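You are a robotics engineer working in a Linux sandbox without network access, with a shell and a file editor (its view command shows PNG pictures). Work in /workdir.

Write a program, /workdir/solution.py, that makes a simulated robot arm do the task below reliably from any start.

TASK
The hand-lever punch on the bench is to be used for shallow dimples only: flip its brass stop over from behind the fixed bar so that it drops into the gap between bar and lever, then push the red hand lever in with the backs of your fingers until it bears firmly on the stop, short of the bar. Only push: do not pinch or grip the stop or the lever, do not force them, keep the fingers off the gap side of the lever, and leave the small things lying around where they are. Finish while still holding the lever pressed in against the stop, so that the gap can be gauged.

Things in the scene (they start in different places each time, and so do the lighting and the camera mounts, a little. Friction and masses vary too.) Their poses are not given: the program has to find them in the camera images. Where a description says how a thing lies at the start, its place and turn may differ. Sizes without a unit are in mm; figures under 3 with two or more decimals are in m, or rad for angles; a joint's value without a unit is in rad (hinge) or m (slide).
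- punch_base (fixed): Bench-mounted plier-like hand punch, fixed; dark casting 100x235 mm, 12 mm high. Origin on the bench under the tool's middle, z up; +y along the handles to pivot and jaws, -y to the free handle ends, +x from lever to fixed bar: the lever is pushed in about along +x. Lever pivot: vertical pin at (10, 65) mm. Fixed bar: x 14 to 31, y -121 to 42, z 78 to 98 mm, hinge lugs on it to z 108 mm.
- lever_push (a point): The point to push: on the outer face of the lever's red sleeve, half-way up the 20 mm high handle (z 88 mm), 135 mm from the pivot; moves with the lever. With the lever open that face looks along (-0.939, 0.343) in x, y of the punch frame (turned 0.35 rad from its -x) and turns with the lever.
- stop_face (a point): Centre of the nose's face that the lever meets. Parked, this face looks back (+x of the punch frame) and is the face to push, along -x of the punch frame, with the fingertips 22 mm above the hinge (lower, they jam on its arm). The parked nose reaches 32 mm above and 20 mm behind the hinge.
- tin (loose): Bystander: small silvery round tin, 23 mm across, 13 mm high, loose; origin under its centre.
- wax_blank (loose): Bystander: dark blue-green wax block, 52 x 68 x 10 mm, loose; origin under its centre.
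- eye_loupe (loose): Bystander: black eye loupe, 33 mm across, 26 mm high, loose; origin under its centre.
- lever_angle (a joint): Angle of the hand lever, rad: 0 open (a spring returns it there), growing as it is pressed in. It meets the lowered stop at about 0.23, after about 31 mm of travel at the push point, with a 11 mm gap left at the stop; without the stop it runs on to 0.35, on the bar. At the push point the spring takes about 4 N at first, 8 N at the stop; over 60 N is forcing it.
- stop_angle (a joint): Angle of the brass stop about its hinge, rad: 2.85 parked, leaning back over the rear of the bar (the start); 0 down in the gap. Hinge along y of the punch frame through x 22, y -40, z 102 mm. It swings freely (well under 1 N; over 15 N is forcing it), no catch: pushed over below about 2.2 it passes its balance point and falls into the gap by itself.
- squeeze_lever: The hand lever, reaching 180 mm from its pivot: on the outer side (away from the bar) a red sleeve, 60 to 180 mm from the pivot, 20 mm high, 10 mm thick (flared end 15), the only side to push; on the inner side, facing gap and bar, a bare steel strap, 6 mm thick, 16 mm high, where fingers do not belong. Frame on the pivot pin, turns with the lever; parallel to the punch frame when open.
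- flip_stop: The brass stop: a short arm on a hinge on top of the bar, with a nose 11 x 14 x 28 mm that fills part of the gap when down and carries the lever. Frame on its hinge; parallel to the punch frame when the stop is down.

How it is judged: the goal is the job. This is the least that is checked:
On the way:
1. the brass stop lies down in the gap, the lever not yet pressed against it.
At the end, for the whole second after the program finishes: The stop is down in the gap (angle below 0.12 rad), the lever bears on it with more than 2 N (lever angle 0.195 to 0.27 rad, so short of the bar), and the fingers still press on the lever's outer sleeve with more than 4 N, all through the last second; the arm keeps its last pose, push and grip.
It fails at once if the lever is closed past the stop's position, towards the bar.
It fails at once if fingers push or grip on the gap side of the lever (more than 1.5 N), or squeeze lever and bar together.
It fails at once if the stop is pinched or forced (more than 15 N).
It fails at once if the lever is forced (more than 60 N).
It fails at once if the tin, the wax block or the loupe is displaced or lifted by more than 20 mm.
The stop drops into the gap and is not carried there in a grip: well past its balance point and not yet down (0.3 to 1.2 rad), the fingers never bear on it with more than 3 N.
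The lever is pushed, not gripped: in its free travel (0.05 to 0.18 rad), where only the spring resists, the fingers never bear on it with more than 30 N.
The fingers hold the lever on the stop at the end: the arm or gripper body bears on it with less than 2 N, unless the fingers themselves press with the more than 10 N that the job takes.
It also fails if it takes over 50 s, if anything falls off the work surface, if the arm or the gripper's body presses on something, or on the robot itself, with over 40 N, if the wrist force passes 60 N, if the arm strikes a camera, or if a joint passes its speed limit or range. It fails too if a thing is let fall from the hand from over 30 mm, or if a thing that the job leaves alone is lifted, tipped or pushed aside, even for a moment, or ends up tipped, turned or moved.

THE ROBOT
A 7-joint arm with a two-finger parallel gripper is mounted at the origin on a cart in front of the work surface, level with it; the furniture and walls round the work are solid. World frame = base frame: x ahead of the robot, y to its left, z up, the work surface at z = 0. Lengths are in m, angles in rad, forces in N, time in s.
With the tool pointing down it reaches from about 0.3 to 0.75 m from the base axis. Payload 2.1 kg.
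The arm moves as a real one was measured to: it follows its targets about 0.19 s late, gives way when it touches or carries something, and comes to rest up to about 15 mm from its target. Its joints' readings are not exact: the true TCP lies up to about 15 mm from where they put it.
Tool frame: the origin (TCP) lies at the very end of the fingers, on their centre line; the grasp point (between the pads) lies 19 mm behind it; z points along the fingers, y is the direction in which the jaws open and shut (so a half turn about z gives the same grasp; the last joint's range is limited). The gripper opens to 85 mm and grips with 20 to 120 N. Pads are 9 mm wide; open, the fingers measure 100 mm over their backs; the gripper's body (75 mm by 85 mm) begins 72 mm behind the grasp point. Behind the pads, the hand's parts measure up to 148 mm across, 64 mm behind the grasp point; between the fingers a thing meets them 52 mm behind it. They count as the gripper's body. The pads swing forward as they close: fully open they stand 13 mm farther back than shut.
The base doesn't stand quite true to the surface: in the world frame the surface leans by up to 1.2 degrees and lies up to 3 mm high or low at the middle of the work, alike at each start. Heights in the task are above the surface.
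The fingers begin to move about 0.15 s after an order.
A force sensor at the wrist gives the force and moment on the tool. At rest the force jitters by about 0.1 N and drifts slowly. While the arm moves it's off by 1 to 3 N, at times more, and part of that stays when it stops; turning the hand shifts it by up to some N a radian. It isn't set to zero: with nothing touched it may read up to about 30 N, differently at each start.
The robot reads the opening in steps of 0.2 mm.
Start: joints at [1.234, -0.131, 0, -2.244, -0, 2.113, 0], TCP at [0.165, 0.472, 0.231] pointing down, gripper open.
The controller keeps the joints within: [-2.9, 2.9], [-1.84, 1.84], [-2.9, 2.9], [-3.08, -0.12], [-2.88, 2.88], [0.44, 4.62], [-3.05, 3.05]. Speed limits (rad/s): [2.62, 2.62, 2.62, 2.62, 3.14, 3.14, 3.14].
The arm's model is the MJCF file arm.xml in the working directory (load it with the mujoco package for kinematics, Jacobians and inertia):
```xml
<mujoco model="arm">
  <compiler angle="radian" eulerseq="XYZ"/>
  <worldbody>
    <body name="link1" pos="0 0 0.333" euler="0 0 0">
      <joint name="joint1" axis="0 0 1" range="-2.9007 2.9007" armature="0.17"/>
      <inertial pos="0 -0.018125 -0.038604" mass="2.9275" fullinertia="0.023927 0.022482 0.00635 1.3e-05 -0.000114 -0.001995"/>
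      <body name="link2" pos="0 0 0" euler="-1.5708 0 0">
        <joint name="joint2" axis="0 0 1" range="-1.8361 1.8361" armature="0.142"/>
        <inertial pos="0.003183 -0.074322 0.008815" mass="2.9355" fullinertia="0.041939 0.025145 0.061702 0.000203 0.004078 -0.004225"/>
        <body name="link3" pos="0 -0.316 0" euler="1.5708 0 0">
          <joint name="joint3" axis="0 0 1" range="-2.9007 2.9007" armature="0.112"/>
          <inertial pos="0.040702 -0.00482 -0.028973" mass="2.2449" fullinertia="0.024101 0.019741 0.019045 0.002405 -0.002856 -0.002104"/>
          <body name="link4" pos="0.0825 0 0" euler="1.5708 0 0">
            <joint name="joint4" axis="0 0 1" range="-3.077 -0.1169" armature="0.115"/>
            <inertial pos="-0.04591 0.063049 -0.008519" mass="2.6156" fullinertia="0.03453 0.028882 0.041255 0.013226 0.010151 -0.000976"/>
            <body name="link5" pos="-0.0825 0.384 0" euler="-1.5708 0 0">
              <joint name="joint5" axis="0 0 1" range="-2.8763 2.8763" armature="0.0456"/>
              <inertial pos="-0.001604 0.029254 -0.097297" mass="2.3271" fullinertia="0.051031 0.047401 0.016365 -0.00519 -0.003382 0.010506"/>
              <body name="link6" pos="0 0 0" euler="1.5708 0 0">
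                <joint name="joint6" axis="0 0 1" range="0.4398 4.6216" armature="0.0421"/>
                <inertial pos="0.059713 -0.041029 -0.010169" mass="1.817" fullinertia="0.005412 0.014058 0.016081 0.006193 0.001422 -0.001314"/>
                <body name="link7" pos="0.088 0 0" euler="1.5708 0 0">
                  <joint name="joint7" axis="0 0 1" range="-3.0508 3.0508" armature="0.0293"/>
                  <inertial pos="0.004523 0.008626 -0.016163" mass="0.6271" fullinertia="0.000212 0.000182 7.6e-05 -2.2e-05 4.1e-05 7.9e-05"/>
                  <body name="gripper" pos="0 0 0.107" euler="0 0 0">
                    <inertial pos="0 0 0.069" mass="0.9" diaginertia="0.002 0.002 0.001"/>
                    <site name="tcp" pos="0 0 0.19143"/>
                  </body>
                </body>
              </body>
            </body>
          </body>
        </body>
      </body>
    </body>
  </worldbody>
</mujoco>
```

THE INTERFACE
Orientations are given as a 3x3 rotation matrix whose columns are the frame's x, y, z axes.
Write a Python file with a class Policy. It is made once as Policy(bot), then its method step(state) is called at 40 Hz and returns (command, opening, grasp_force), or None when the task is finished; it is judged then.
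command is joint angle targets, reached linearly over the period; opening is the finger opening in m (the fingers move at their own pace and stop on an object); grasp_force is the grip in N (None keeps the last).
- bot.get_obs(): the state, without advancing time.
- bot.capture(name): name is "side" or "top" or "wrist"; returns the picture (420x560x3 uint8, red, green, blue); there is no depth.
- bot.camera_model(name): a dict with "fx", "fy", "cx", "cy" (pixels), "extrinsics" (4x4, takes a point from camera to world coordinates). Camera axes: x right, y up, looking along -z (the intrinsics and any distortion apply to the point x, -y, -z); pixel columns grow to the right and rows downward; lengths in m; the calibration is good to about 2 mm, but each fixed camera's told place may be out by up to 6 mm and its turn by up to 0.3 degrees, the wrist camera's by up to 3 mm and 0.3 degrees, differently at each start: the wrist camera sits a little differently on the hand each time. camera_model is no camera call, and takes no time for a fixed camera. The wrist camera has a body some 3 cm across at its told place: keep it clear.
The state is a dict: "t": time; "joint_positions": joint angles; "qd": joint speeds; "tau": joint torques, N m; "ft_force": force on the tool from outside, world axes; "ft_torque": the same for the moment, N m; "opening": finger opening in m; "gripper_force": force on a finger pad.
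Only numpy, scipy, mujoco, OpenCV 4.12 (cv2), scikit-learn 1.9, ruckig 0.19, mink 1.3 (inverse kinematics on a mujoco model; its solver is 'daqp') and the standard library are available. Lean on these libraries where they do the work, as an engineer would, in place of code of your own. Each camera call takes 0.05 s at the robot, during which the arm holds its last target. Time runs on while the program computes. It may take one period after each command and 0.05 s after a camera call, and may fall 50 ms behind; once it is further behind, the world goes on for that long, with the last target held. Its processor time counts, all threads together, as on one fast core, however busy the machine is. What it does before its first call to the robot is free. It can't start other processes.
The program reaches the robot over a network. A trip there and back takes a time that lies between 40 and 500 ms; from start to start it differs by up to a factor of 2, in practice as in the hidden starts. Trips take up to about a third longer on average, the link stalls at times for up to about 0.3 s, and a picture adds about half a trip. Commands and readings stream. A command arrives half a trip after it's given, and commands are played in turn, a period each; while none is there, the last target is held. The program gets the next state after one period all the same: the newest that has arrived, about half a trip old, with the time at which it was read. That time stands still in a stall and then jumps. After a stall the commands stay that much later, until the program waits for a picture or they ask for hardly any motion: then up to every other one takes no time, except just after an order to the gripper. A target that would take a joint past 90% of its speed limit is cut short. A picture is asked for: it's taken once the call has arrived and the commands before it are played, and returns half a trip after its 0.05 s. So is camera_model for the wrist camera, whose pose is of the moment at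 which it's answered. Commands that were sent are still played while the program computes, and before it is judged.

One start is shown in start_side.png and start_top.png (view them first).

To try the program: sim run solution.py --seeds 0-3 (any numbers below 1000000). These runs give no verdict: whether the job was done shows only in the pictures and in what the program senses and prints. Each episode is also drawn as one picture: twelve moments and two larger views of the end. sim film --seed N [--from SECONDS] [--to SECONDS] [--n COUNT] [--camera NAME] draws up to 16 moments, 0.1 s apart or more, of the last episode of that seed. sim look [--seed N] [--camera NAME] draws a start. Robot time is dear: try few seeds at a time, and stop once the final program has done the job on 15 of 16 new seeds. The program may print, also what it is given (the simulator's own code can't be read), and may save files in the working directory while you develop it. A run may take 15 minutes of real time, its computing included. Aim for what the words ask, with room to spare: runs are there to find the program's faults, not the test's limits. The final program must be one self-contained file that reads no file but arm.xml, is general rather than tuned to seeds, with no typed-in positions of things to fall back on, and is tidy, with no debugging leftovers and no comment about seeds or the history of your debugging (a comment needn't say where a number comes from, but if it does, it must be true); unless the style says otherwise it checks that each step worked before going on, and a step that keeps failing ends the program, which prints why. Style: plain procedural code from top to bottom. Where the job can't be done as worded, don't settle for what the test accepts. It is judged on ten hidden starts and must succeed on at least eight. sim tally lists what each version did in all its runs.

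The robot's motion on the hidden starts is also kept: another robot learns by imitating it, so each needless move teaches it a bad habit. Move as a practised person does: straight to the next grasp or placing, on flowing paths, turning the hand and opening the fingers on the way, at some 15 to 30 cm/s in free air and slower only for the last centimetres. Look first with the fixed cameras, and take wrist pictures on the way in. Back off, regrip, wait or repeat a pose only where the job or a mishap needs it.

View /workdir/start_side.png

View /workdir/start_top.png

```bash
cd /workdir; ls -la; sim --help; sim run --help; sim look --help; sim film --help; nproc
```

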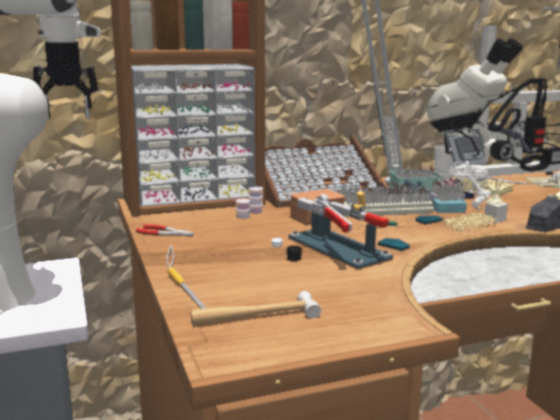

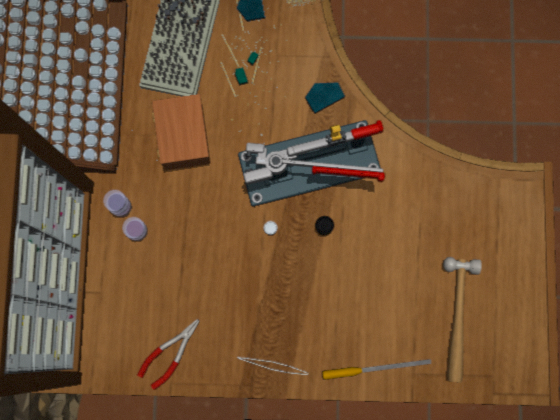

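```text
total 716
drwxr-xr-x  3 agent agent   4096 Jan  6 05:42 .
drwxr-xr-x 23 root  root    4096 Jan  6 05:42 ..
-rw-r--r--  1 agent agent   2519 Jan  1  1970 arm.xml
drwxr-xr-x  2 agent agent   4096 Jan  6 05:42 pics
-rw-r--r--  1 agent agent 351600 Jan  1  1970 start_side.png
-rw-r--r--  1 agent agent 363583 Jan  1  1970 start_top.png
usage: sim [-h] {run,look,film,tally} ...

positional arguments:
  {run,look,film,tally}

options:
  -h, --help            show this help message and exit
usage: sim run [-h] [--seeds SEEDS] [--film] program

positional arguments:
  program

options:
  -h, --help     show this help message and exit
  --seeds SEEDS
  --film
usage: sim look [-h] [--seed SEED] [--camera CAMERA]

options:
  -h, --help       show this help message and exit
  --seed SEED
  --camera CAMERA
usage: sim film [-h] [--seed SEED] [--from START] [--to STOP] [--n N]
                [--camera CAMERA]

options:
  -h, --help       show this help message and exit
  --seed SEED
  --from START
  --to STOP
  --n N
  --camera CAMERA
4
```

```bash
cd /workdir; mkdir -p d; cat > grab.py <<'E'
import numpy as np, cv2, pickle, time, os
class Policy:
    def __init__(s, bot):
        s.bot=bot
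        o=bot.get_obs(); print(o)
        D={'o':o}
        for n in ['top','side','wrist']:
            D[n]=(bot.capture(n),bot.camera_model(n)); print(n,D[n][1], bot.get_obs()['t'])
        k=len(os.listdir('d'))
        pickle.dump(D,open(f'd/g{time.time():.3f}.pkl','wb'))
    def step(s,st): return None
E
sim run grab.py --seeds 0-5; ls d pics; python -c "import mujoco,cv2,matplotlib"
```

```text
seed 0: ran (1.86 s)
  peaks (forces smoothed over 0.04 s; joint_speed as a share of its limit): {'wrist_N': 0.03, 'joint_speed': 0.0}
  printed:
    {'t': 0.0, 'joint_positions': array([ 1.23398603e+00, -1.32100398e-01, -4.70575674e-04, -2.24344572e+00,
           -1.63043150e-07,  2.11254785e+00,  2.61567526e-05]), 'qd': array([-1.65930053e-03, -1.05061492e-03, -1.58285174e-03,  4.54490601e-05,
            7.95193119e-04,  2.74325955e-03,  3.07595895e-04]), 'tau': array([-1.05275762e-01, -2.60661979e+01, -1.32964675e-01,  2.30455885e+01,
            6.80469371e-01,  2.37728162e+00, -1.03463126e-03]), 'ft_force': array([ 2.63905003,  5.04118957, -8.44201061]), 'ft_torque': array([ 0.12379399, -0.16198486, -0.05946756]), 'gripper_force': 0.0, 'opening': 0.085428}
    top {'fx': 823.7297939809138, 'fy': 823.7297939809138, 'cx': 282.0617627420295, 'cy': 217.34001477222208, 'extrinsics': array([[ 0.00265641,  0.98598948, -0.16678633,  0.35490347],
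           [-0.99991321,  0.00477117,  0.01228007,  0.09123215],
           [ 0.01290379,  0.16673923,  0.98591659,  1.39564129],
           [ 0.        ,  0.        ,  0.        ,  1.        ]])} 0.125
    side {'fx': 632.4242160621291, 'fy': 632.4242160621291, 'cx': 293.28768058256645, 'cy': 204.80808500156618, 'extrinsics': array([[ 0.93148843,  0.12548832, -0.34144105,  0.10994817],
           [-0.36285989,  0.25413777, -0.89651921, -1.1265142 ],
           [-0.02572962,  0.95899253,  0.28226107,  0.47209655],
           [ 0.        ,  0.        ,  0.        ,  1.        ]])} 0.2667
    wrist {'fx': 337.49359820164466, 'fy': 337.49359820164466, 'cx': 281.8150105379454, 'cy': 208.9426146323106, 'extrinsics': array([[-0.94353552, -0.31650814, -0.09779225,  0.14271205],
           [ 0.33126955, -0.90246378, -0.2753536 ,  0.39111425],
           [-0.0011023 , -0.2922015 ,  0.95635614,  0.40255891],
           [ 0.        ,  0.        ,  0.        ,  1.        ]])} 0.525
seed 1: ran (1.7 s)
  peaks (forces smoothed over 0.04 s; joint_speed as a share of its limit): {'wrist_N': 0.03, 'joint_speed': 0.0}
  printed:
    {'t': 0.0, 'joint_positions': array([ 1.23400286e+00, -1.32084976e-01, -4.94044149e-04, -2.24346247e+00,
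            4.59072750e-06,  2.11259236e+00, -7.10549031e-06]), 'qd': array([-0.0014075 , -0.00041113,  0.00170238,  0.00153509,  0.00101134,
            0.00143622,  0.00080092]), 'tau': array([-9.73325850e-02, -2.60070931e+01, -1.04550851e-01,  2.31159461e+01,
            7.33119162e-01,  2.39998200e+00, -1.96005322e-03]), 'ft_force': array([ 0.74213423, -4.82806175, -2.17748419]), 'ft_torque': array([-0.05242578,  0.01128145, -0.05542512]), 'gripper_force': 0.0, 'opening': 0.085428}
    top {'fx': 823.7297939809138, 'fy': 823.7297939809138, 'cx': 282.0617627420295, 'cy': 217.34001477222208, 'extrinsics': array([[-0.01903557,  0.98960811, -0.14252521,  0.35464583],
           [-0.99971227, -0.01675824,  0.01716186,  0.08049443],
           [ 0.01459505,  0.14281089,  0.98964238,  1.39127345],
           [ 0.        ,  0.        ,  0.        ,  1.        ]])} 0.0917
    side {'fx': 632.4242160621291, 'fy': 632.4242160621291, 'cx': 293.28768058256645, 'cy': 204.80808500156618, 'extrinsics': array([[ 0.93602766,  0.12287658, -0.32977806,  0.12770735],
           [-0.35165879,  0.29002954, -0.89006683, -1.12127658],
           [-0.01372299,  0.94909652,  0.3146863 ,  0.49510941],
           [ 0.        ,  0.        ,  0.        ,  1.        ]])} 0.225
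    wrist {'fx': 337.49359820164466, 'fy': 337.49359820164466, 'cx': 281.8150105379454, 'cy': 208.9426146323106, 'extrinsics': array([[-0.94353553, -0.31650809, -0.09779232,  0.14271382],
           [ 0.33126951, -0.9024638 , -0.2753536 ,  0.39111331],
           [-0.00110239, -0.29220152,  0.95635613,  0.40256068],
           [ 0.        ,  0.        ,  0.        ,  1.        ]])} 0.375
seed 2: ran (1.82 s)
  peaks (forces smoothed over 0.04 s; joint_speed as a share of its limit): {'wrist_N': 0.03, 'joint_speed': 0.0}
  printed:
    {'t': 0.0, 'joint_positions': array([ 1.23402551e+00, -1.32084400e-01, -4.83220906e-04, -2.24344729e+00,
           -1.37179925e-05,  2.11260586e+00,  4.10952379e-06]), 'qd': array([ 0.00113604,  0.0002759 ,  0.00087515, -0.00120989,  0.00079877,
            0.00055761,  0.00026864]), 'tau': array([ -0.10634204, -26.06134458,  -0.19288762,  23.0449438 ,
             0.69666176,   2.38129298,  -0.0649658 ]), 'ft_force': array([-0.19759268, -1.82158191, -7.25059968]), 'ft_torque': array([ 0.0623325 ,  0.10325103, -0.02864127]), 'gripper_force': 0.0, 'opening': 0.085428}
    top {'fx': 823.7297939809138, 'fy': 823.7297939809138, 'cx': 282.0617627420295, 'cy': 217.34001477222208, 'extrinsics': array([[-0.02907527,  0.98630813, -0.16232964,  0.34113941],
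           [-0.99957251, -0.02819035,  0.00775257,  0.0732782 ],
           [ 0.0030703 ,  0.16248565,  0.98670613,  1.42032512],
           [ 0.        ,  0.        ,  0.        ,  1.        ]])} 0.1083
    side {'fx': 632.4242160621291, 'fy': 632.4242160621291, 'cx': 293.28768058256645, 'cy': 204.80808500156618, 'extrinsics': array([[ 0.93652751,  0.11711122, -0.33045601,  0.13274887],
           [-0.34996581,  0.25587065, -0.90114047, -1.12638145],
           [-0.02097966,  0.95959115,  0.28061483,  0.49021182],
           [ 0.        ,  0.        ,  0.        ,  1.        ]])} 0.2667
    wrist {'fx': 337.49359820164466, 'fy': 337.49359820164466, 'cx': 281.8150105379454, 'cy': 208.9426146323106, 'extrinsics': array([[-0.94353561, -0.31650791, -0.09779209,  0.14271872],
           [ 0.33126928, -0.90246388, -0.2753536 ,  0.39111453],
           [-0.00110224, -0.29220145,  0.95635616,  0.4025617 ],
           [ 0.        ,  0.        ,  0.        ,  1.        ]])} 0.4833
seed 3: ran (1.69 s)
  peaks (forces smoothed over 0.04 s; joint_speed as a share of its limit): {'wrist_N': 0.03, 'joint_speed': 0.0}
  printed:
    {'t': 0.0, 'joint_positions': array([ 1.23400919e+00, -1.32087428e-01, -5.00028851e-04, -2.24344920e+00,
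            2.72397514e-05,  2.11258349e+00,  9.41594627e-06]), 'qd': array([ 2.37210736e-04,  6.15743740e-04, -4.96589538e-04, -8.08973757e-04,
           -3.54684448e-05, -9.18545403e-04,  4.40903112e-05]), 'tau': array([-4.63352741e-02, -2.60361048e+01, -1.62029667e-01,  2.29909662e+01,
            6.95125140e-01,  2.41559888e+00,  1.03753678e-02]), 'ft_force': array([2.3862033 , 0.00977621, 0.26067689]), 'ft_torque': array([ 0.0001757 , -0.03428819, -0.02029316]), 'gripper_force': 0.0, 'opening': 0.085428}
    top {'fx': 823.7297939809138, 'fy': 823.7297939809138, 'cx': 282.0617627420295, 'cy': 217.34001477222208, 'extrinsics': array([[-0.01235494,  0.98866231, -0.14964687,  0.35635039],
           [-0.99990552, -0.01131379,  0.00780671,  0.07279736],
           [ 0.00602513,  0.14972919,  0.98870869,  1.41513028],
           [ 0.        ,  0.        ,  0.        ,  1.        ]])} 0.1
    side {'fx': 632.4242160621291, 'fy': 632.4242160621291, 'cx': 293.28768058256645, 'cy': 204.80808500156618, 'extrinsics': array([[ 0.93599664,  0.08243952, -0.34221924,  0.10967698],
           [-0.3510748 ,  0.28940471, -0.89050064, -1.12887227],
           [ 0.02562742,  0.95365017,  0.29982428,  0.48711117],
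           [ 0.        ,  0.        ,  0.        ,  1.        ]])} 0.2167
    wrist {'fx': 337.49359820164466, 'fy': 337.49359820164466, 'cx': 281.8150105379454, 'cy': 208.9426146323106, 'extrinsics': array([[-0.94353553, -0.31650809, -0.09779232,  0.14271402],
           [ 0.33126951, -0.9024638 , -0.2753536 ,  0.3911139 ],
           [-0.00110239, -0.29220152,  0.95635613,  0.40256018],
           [ 0.        ,  0.        ,  0.        ,  1.        ]])} 0.3667
seed 4: ran (1.74 s)
  peaks (forces smoothed over 0.04 s; joint_speed as a share of its limit): {'wrist_N': 0.03, 'joint_speed': 0.0}
  printed:
    {'t': 0.0, 'joint_positions': array([ 1.23400682e+00, -1.32084268e-01, -4.87972914e-04, -2.24343571e+00,
            8.10109070e-06,  2.11258234e+00, -2.71022836e-05]), 'qd': array([-4.35226613e-04, -1.10213470e-03, -9.47299867e-04,  4.51554793e-04,
            6.24945157e-04, -2.15760564e-04,  3.96257097e-05]), 'tau': array([ -0.08513126, -26.10917836,  -0.18362847,  23.05578293,
             0.66823764,   2.45910322,  -0.07928393]), 'ft_force': array([-5.96069064, -0.5161615 , -1.79289055]), 'ft_torque': array([ 0.01145021,  0.1811172 , -0.06104093]), 'gripper_force': 0.0, 'opening': 0.085428}
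    top {'fx': 823.7297939809138, 'fy': 823.7297939809138, 'cx': 282.0617627420295, 'cy': 217.34001477222208, 'extrinsics': array([[-0.03248245,  0.98516228, -0.16852348,  0.35680987],
           [-0.99937008, -0.02960262,  0.01957361,  0.07866495],
           [ 0.01429444,  0.16905312,  0.98550328,  1.38787381],
           [ 0.        ,  0.        ,  0.        ,  1.        ]])} 0.1
    side {'fx': 632.4242160621291, 'fy': 632.4242160621291, 'cx': 293.28768058256645, 'cy': 204.80808500156618, 'extrinsics': array([[ 0.93316242,  0.08941601, -0.3481561 ,  0.11672905],
           [-0.35902151,  0.27940107, -0.89052714, -1.11999982],
           [ 0.01764781,  0.956002  ,  0.29282885,  0.49574198],
           [ 0.        ,  0.        ,  0.        ,  1.        ]])} 0.2333
    wrist {'fx': 337.49359820164466, 'fy': 337.49359820164466, 'cx': 281.8150105379454, 'cy': 208.9426146323106, 'extrinsics': array([[-0.94353555, -0.3165081 , -0.09779209,  0.14271279],
           [ 0.33126947, -0.90246386, -0.27535345,  0.39111278],
           [-0.00110223, -0.2922013 ,  0.9563562 ,  0.40256071],
           [ 0.        ,  0.        ,  0.        ,  1.        ]])} 0.4167
seed 5: ran (1.72 s)
  peaks (forces smoothed over 0.04 s; joint_speed as a share of its limit): {'wrist_N': 0.03, 'joint_speed': 0.0}
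  printed:
    {'t': 0.0, 'joint_positions': array([ 1.23401045e+00, -1.32102111e-01, -4.92348620e-04, -2.24347487e+00,
            1.12978825e-05,  2.11256120e+00, -3.21991817e-05]), 'qd': array([-7.81951296e-04, -1.86384798e-03,  3.66848544e-04,  1.86061740e-05,
            7.23537587e-04, -2.04258570e-03, -9.58728127e-04]), 'tau': array([-6.04788004e-02, -2.61235339e+01, -1.29458002e-01,  2.29637606e+01,
            6.57572043e-01,  2.36661440e+00,  2.30851371e-02]), 'ft_force': array([ 1.14066605, -5.92474491, -1.16314163]), 'ft_torque': array([-0.34719429, -0.11444447,  0.25358372]), 'gripper_force': 0.0, 'opening': 0.085428}
    top {'fx': 823.7297939809138, 'fy': 823.7297939809138, 'cx': 282.0617627420295, 'cy': 217.34001477222208, 'extrinsics': array([[-0.01959321,  0.98455336, -0.17398502,  0.33145941],
           [-0.99974207, -0.01729408,  0.01472085,  0.07916998],
           [ 0.01148455,  0.17422858,  0.98463826,  1.41807326],
           [ 0.        ,  0.        ,  0.        ,  1.        ]])} 0.1
    side {'fx': 632.4242160621291, 'fy': 632.4242160621291, 'cx': 293.28768058256645, 'cy': 204.80808500156618, 'extrinsics': array([[ 0.94313101,  0.1163962 , -0.31137731,  0.1385552 ],
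           [-0.33157483,  0.26259081, -0.906148  , -1.13162076],
           [-0.02370736,  0.95786115,  0.28625159,  0.48101552],
           [ 0.        ,  0.        ,  0.        ,  1.        ]])} 0.225
    wrist {'fx': 337.49359820164466, 'fy': 337.49359820164466, 'cx': 281.8150105379454, 'cy': 208.9426146323106, 'extrinsics': array([[-0.94353564, -0.31650778, -0.09779218,  0.14271769],
           [ 0.33126918, -0.9024639 , -0.27535367,  0.3911151 ],
           [-0.00110234, -0.29220153,  0.95635613,  0.40256068],
           [ 0.        ,  0.        ,  0.        ,  1.        ]])} 0.4
6 run
d:
g1799214171.099.pkl
g1799214171.124.pkl
g1799214171.212.pkl
g1799214171.377.pkl
g1799214175.670.pkl
g1799214175.778.pkl

pics:
Traceback (most recent call last):
  File "<string>", line 1, in <module>
    import mujoco,cv2,matplotlib
ModuleNotFoundError: No module named 'matplotlib'
```

```bash
cd /workdir; cat > v.py <<'E'
import pickle,glob,cv2,numpy as np
T=[];S=[]
for f in sorted(glob.glob('d/g*.pkl')):
    D=pickle.load(open(f,'rb'))
    T.append(cv2.resize(D['top'][0][70:270,200:420],None,fx=2.5,fy=2.5,interpolation=cv2.INTER_CUBIC))
    S.append(cv2.resize(D['side'][0][160:300,240:460],None,fx=2.5,fy=2.5,interpolation=cv2.INTER_CUBIC))
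g=lambda T:np.vstack([np.hstack(T[:3]),np.hstack(T[3:6])])[...,::-1]
cv2.imwrite('t.png',g(T));cv2.imwrite('s.png',g(S));cv2.imwrite('w.png',D['wrist'][0][...,::-1])
E
python v.py
```

View /workdir/t.png

View /workdir/s.png

View /workdir/w.png

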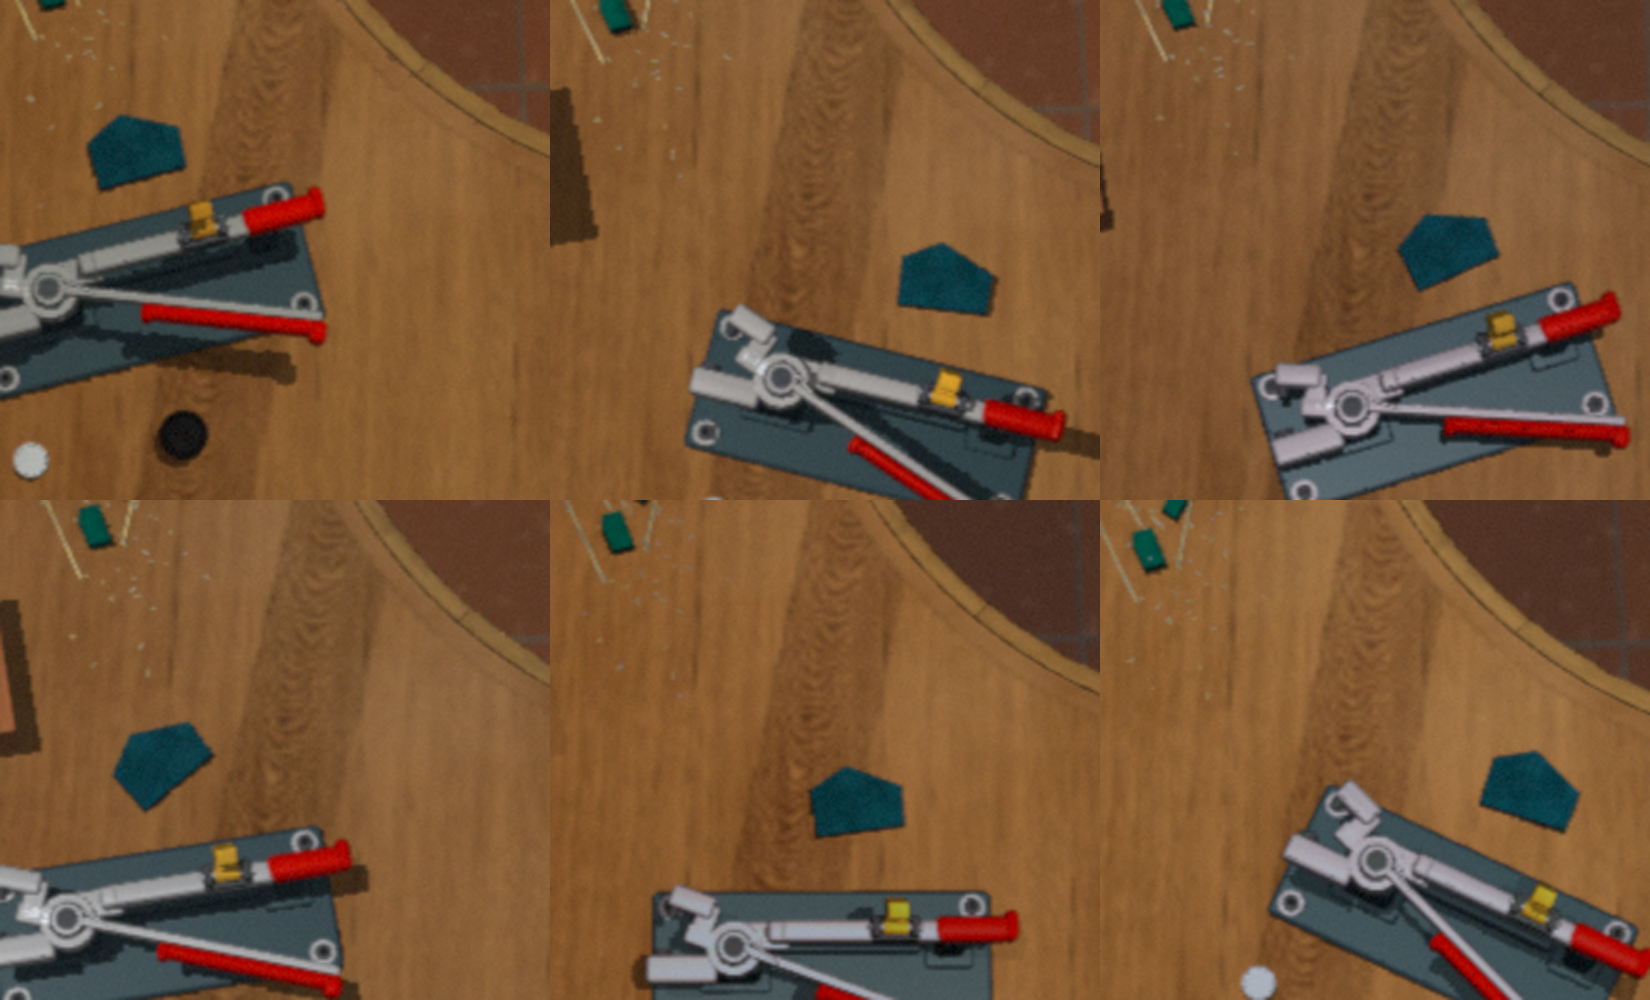

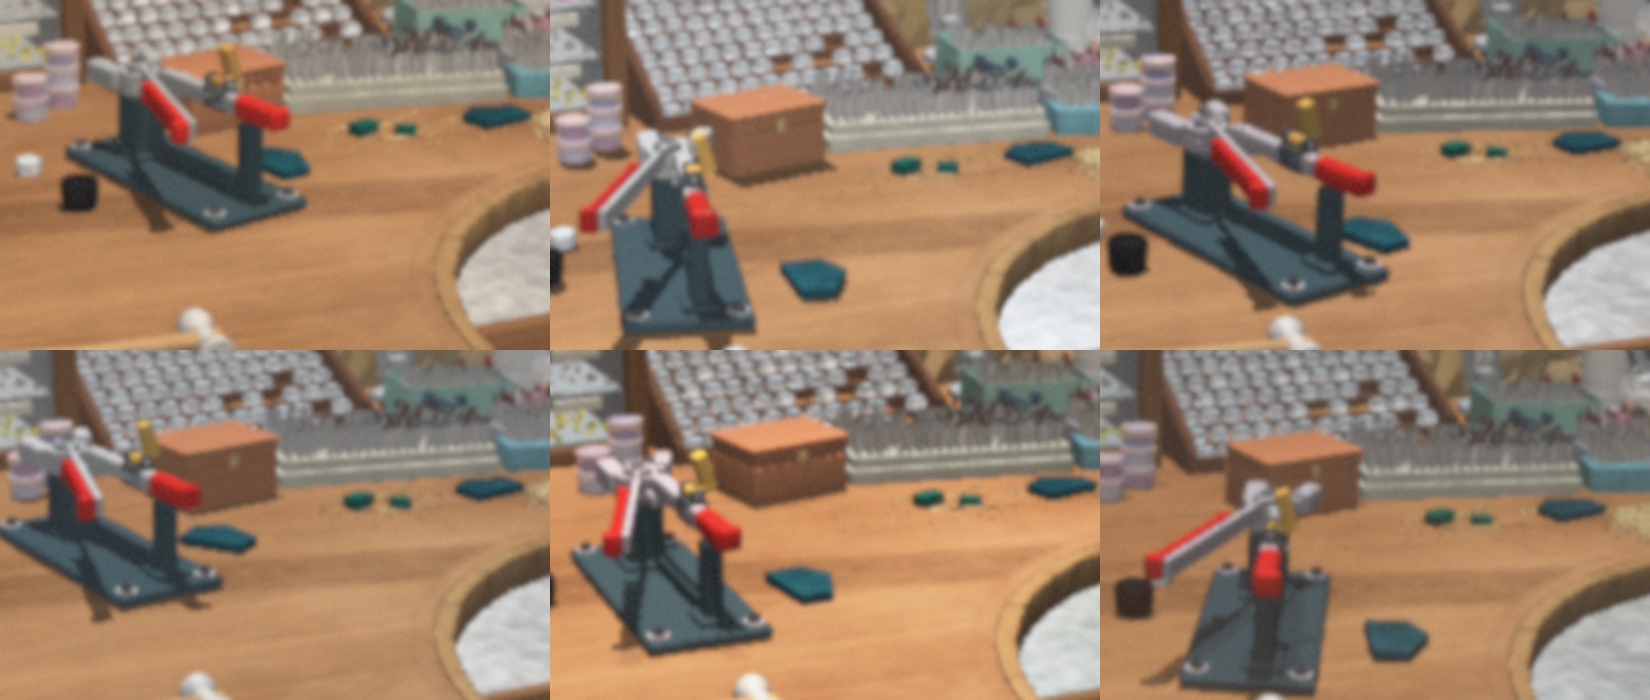

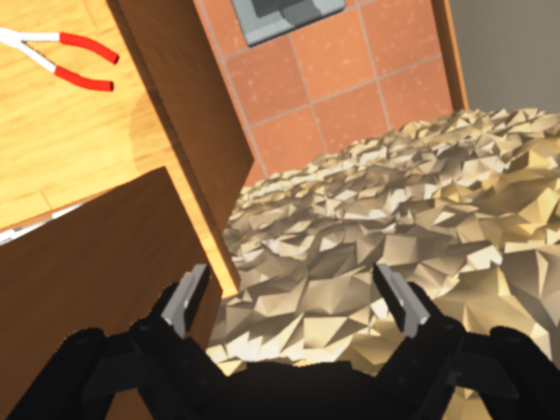

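```bash
cd /workdir; cat > a.py <<'E'
import pickle,glob,cv2,numpy as np,mujoco
np.set_printoptions(precision=4,suppress=True)
def ray(c,u,v):
    E=c['extrinsics'];d=E[:3,:3]@np.array([(u-c['cx'])/c['fx'],-(v-c['cy'])/c['fy'],-1]);return E[:3,3],d
def pl(c,u,v,z):
    o,d=ray(c,u,v);return o+d*(z-o[2])/d[2]
F=sorted(glob.glob('d/g*.pkl'))
for f in F:
    D=pickle.load(open(f,'rb'));im,c=D['top']
    h=cv2.cvtColor(im,cv2.COLOR_RGB2HSV)
    r=im.astype(float);m=(r[...,0]>2.8*np.maximum(r[...,1],r[...,2]))&(r[...,0]>70)
    n,l,s,ce=cv2.connectedComponentsWithStats(m.astype('u1'))
    print(f)
    for i in range(1,n):
        if s[i,4]>25:
            P=np.array([pl(c,u,v,.093) for v,u in zip(*np.nonzero(l==i))]);print('  ',s[i,4],P.mean(0),np.sqrt(12*np.linalg.eigvalsh(np.cov(P[:,:2].T))))
D=pickle.load(open(F[0],'rb'))
cv2.imwrite('t.png',cv2.resize(np.hstack([D['top'][0],D['side'][0]])[...,::-1],None,fx=1.6,fy=1.6))
c=D['top'][1]
for p in [(80,385),(92,180),(80,395)]:print(pl(c,*p,0))
m=mujoco.MjModel.from_xml_path('arm.xml');d=mujoco.MjData(m);d.qpos[:]=D['o']['joint_positions'];mujoco.mj_kinematics(m,d)
T=np.eye(4);T[:3,:3]=d.site_xmat[0].reshape(3,3);T[:3,3]=d.site_xpos[0];print(T);print(np.linalg.inv(T)@D['wrist'][1]['extrinsics'])
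E
python a.py
```

View /workdir/t.png

```text
d/g1799214171.099.pkl
   346 [0.643  0.0052 0.093 ] [0.0179 0.0523]
   494 [0.5724 0.0376 0.093 ] [0.0112 0.123 ]
   215 [0.3238 0.2871 0.093 ] [0.0104 0.0542]
   224 [0.303  0.2603 0.093 ] [0.0107 0.0536]
d/g1799214171.124.pkl
   347 [ 0.5207 -0.111   0.093 ] [0.0179 0.0527]
   456 [ 0.4747 -0.0474  0.093 ] [0.0105 0.1231]
   203 [0.3319 0.2821 0.093 ] [0.0103 0.0535]
   217 [0.3104 0.2554 0.093 ] [0.011  0.0537]
d/g1799214171.212.pkl
   328 [ 0.588  -0.1179  0.093 ] [0.0173 0.0524]
   468 [ 0.5153 -0.0883  0.093 ] [0.0106 0.1225]
   205 [0.3274 0.2751 0.093 ] [0.0104 0.053 ]
   211 [0.306  0.2485 0.093 ] [0.0105 0.0538]
d/g1799214171.377.pkl
   360 [0.5799 0.0074 0.093 ] [0.0182 0.0528]
   502 [0.5113 0.0446 0.093 ] [0.0111 0.1223]
   219 [0.3316 0.2821 0.093 ] [0.0106 0.0536]
   225 [0.3109 0.255  0.093 ] [0.0107 0.0538]
d/g1799214175.670.pkl
   324 [ 0.5238 -0.0849  0.093 ] [0.017  0.0523]
   443 [ 0.4638 -0.0357  0.093 ] [0.0101 0.1228]
   214 [0.327  0.2798 0.093 ] [0.0107 0.0538]
   216 [0.3053 0.2536 0.093 ] [0.0106 0.0539]
d/g1799214175.778.pkl
   350 [ 0.5196 -0.1397  0.093 ] [0.0173 0.0522]
   486 [ 0.4871 -0.0685  0.093 ] [0.0107 0.1223]
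   220 [0.3243 0.2813 0.093 ] [0.0104 0.0534]
   222 [0.3027 0.2551 0.093 ] [0.0105 0.0533]
[0.2808 0.3955 0.    ]
[0.6251 0.3805 0.    ]
[0.2646 0.3953 0.    ]
[[ 0.3309  0.9437  0.0003  0.1655]
 [ 0.9437 -0.3309  0.0012  0.472 ]
 [ 0.0012 -0.0001 -1.      0.2319]
 [ 0.      0.      0.      1.    ]]
[[ 0.0004 -0.9567 -0.291  -0.0837]
 [-1.     -0.     -0.0012  0.0052]
 [ 0.0012  0.291  -0.9567 -0.1708]
 [ 0.      0.      0.      1.    ]]
```

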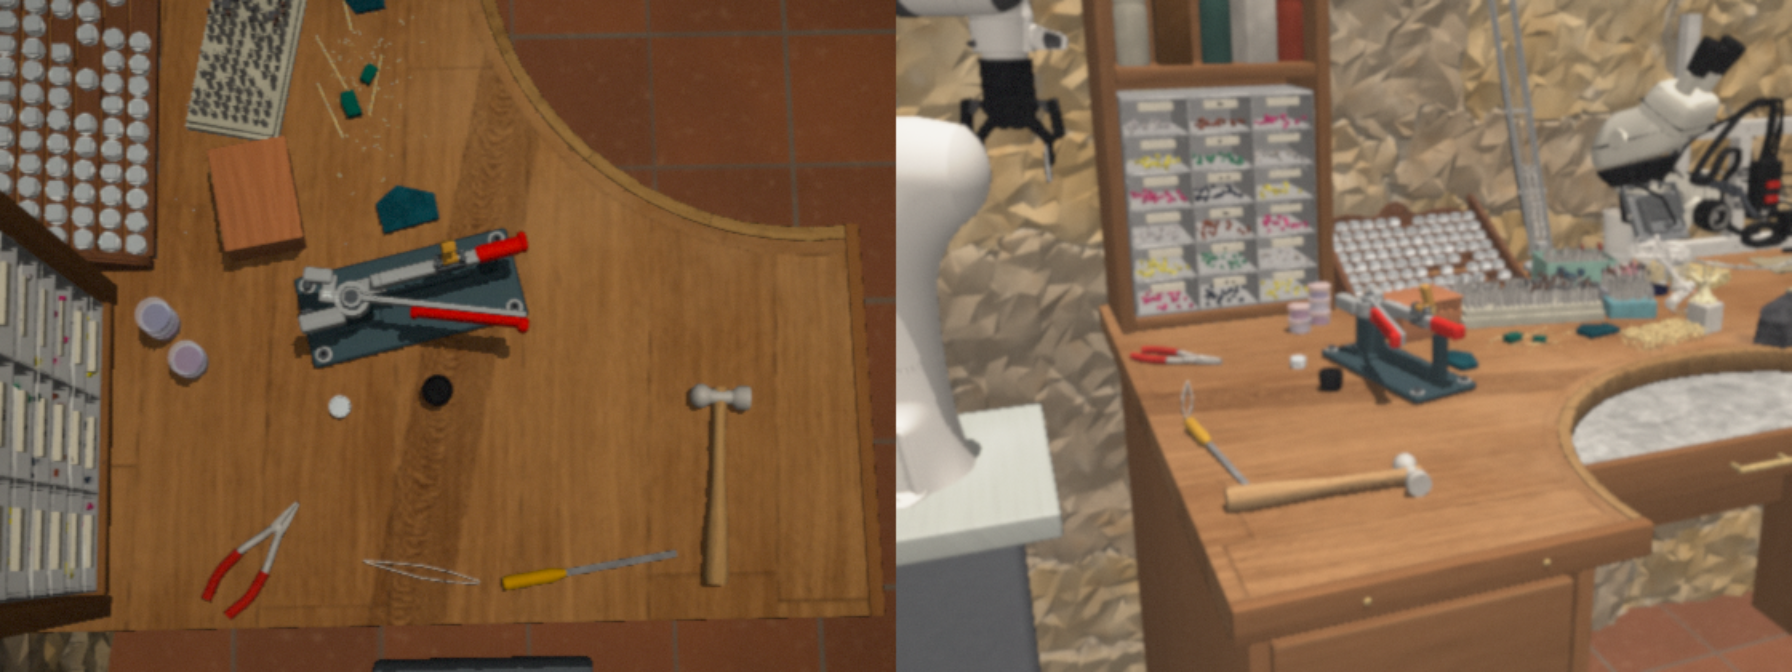

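```bash
cd /workdir; cat > ex.py <<'E'
import numpy as np, cv2, pickle, time, mujoco, mink
from scipy.spatial.transform import Rotation as Rot
from scipy.interpolate import BPoly
DT=.025
def pl(c,uv,z):
    E=c['extrinsics'];d=np.c_[(uv[:,0]-c['cx'])/c['fx'],-(uv[:,1]-c['cy'])/c['fy'],-np.ones(len(uv))]@E[:3,:3].T
    return E[:3,3]+d*((z-E[2,3])/d[:,2])[:,None]
def Rz(a): return Rot.from_euler('z',a).as_matrix()
def hand(yaw): return Rz(yaw)@np.array([[0,1,0],[1,0,0],[0,0,-1.]])
class Policy:
    def __init__(s,bot):
        s.bot=bot;s.m=mujoco.MjModel.from_xml_path('arm.xml');s.c=mink.Configuration(s.m)
        s.task=mink.FrameTask('tcp','site',1,1);s.post=mink.PostureTask(s.m,np.array([0,0,.05,0,0,0,0])+1e-3)
        s.g=s.run();s.log=[];s.pics=[]
    def step(s,st):
        s.st=st;r=next(s.g,None)
        if r is not None:s.log.append((st,r[0].copy()))
        return r
    def ik(s,p,yaw):
        s.task.set_target(mink.SE3.from_rotation_and_translation(mink.SO3.from_matrix(hand(yaw)),p))
        s.post.set_target(np.r_[s.c.q[:2],0,s.c.q[3:]])
        for _ in range(2): s.c.integrate_inplace(mink.solve_ik(s.c,[s.task,s.post],DT,'daqp',1e-6),DT)
        return s.c.q.copy()
    def move(s,pts,T,wait):
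        B=BPoly(np.array([s.x]+pts)[:,None,:],[0,1])
        for u in np.linspace(0,1,int(T/DT)+1)[1:]:
            s.x=B(u**3*(10-15*u+6*u*u));yield s.ik(s.x[:3],s.x[3]),0.,20
        for _ in range(int(wait/DT)): yield s.c.q.copy(),0.,20
    def pic(s,n='wrist'):
        s.pics.append((n,s.bot.capture(n),s.bot.camera_model(n),s.bot.get_obs()))
    def run(s):
        s.pic('top');s.pic('side');s.pic()
        _,im,c,_=s.pics[0];r=im.astype(float);m=(r[...,0]>2.8*np.maximum(r[...,1],r[...,2]))&(r[...,0]>70)
        n,l,st,ce=cv2.connectedComponentsWithStats(m.astype('u1'))
        o=np.argsort(-st[1:,4])[:2]+1;A,B=pl(c,ce[o],.093)
        yaw=np.arctan2(*(B-A)[1::-1])-np.arctan2(-50,60.7);R=Rz(yaw);org=A-R@[-.0382,-.0451,.093]
        print(org,yaw)
        W=lambda *p:np.r_[org+R@p,yaw]
        s.c.update(s.st['joint_positions']);T=s.c.get_transform_frame_to_world('tcp','site').as_matrix()
        s.x=np.r_[T[:3,3],np.arctan2(T[1,1],T[0,1])]
        yield from s.move([s.x+[0,-.25,0,0],W(.06,-.04,.22)],3,1);s.pic()
        for p in [(.06,-.04,.17),(0,-.04,.17),(-.06,-.04,.17),(0,.04,.17),(0,0,.26)]:
            yield from s.move([W(*p)],.8,.8);s.pic()
        pickle.dump((s.log,s.pics,org,yaw),open(f'd/e{org[0]:.3f}.pkl','wb'))
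E
sim run ex.py --seeds 0-2; ls d
cat > v.py <<'E'
import pickle,glob,cv2,numpy as np
for k,f in enumerate(sorted(glob.glob('d/e*.pkl'))):
    log,pics,org,yaw=pickle.load(open(f,'rb'))
    T=[p[1] for p in pics[3:]]
    cv2.imwrite(f'w{k}.png',np.vstack([np.hstack(T[:3]),np.hstack(T[3:6])])[...,::-1])
E
python v.py
```

View /workdir/w0.png

View /workdir/w2.png

```text
seed 0: ran (15.27 s)
  peaks (forces smoothed over 0.04 s; joint_speed as a share of its limit): {'wrist_N': 1.44, 'joint_speed': 0.43}
  printed:
    [ 5.40129288e-01  9.61313624e-02 -1.38777878e-17] 0.1922067148872026
seed 1: ran (14.74 s)
  peaks (forces smoothed over 0.04 s; joint_speed as a share of its limit): {'wrist_N': 1.45, 'joint_speed': 0.45}
  printed:
    [ 5.97846291e-01  9.09691385e-02 -1.38777878e-17] 0.2580274019440722
seed 2: ran (15.17 s)
  peaks (forces smoothed over 0.04 s; joint_speed as a share of its limit): {'wrist_N': 1.44, 'joint_speed': 0.48}
  printed:
    [ 5.23019704e-01 -1.34178808e-02 -2.77555756e-17] -0.2547838191654539
seed 0 drawn, picture: /workdir/pics/film_9_0.png
seed 1 drawn, picture: /workdir/pics/film_9_1.png
seed 2 drawn, picture: /workdir/pics/film_9_2.png
3 run
e0.523.pkl
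e0.540.pkl
e0.598.pkl
g1799214171.099.pkl
g1799214171.124.pkl
g1799214171.212.pkl
g1799214171.377.pkl
g1799214175.670.pkl
g1799214175.778.pkl
```

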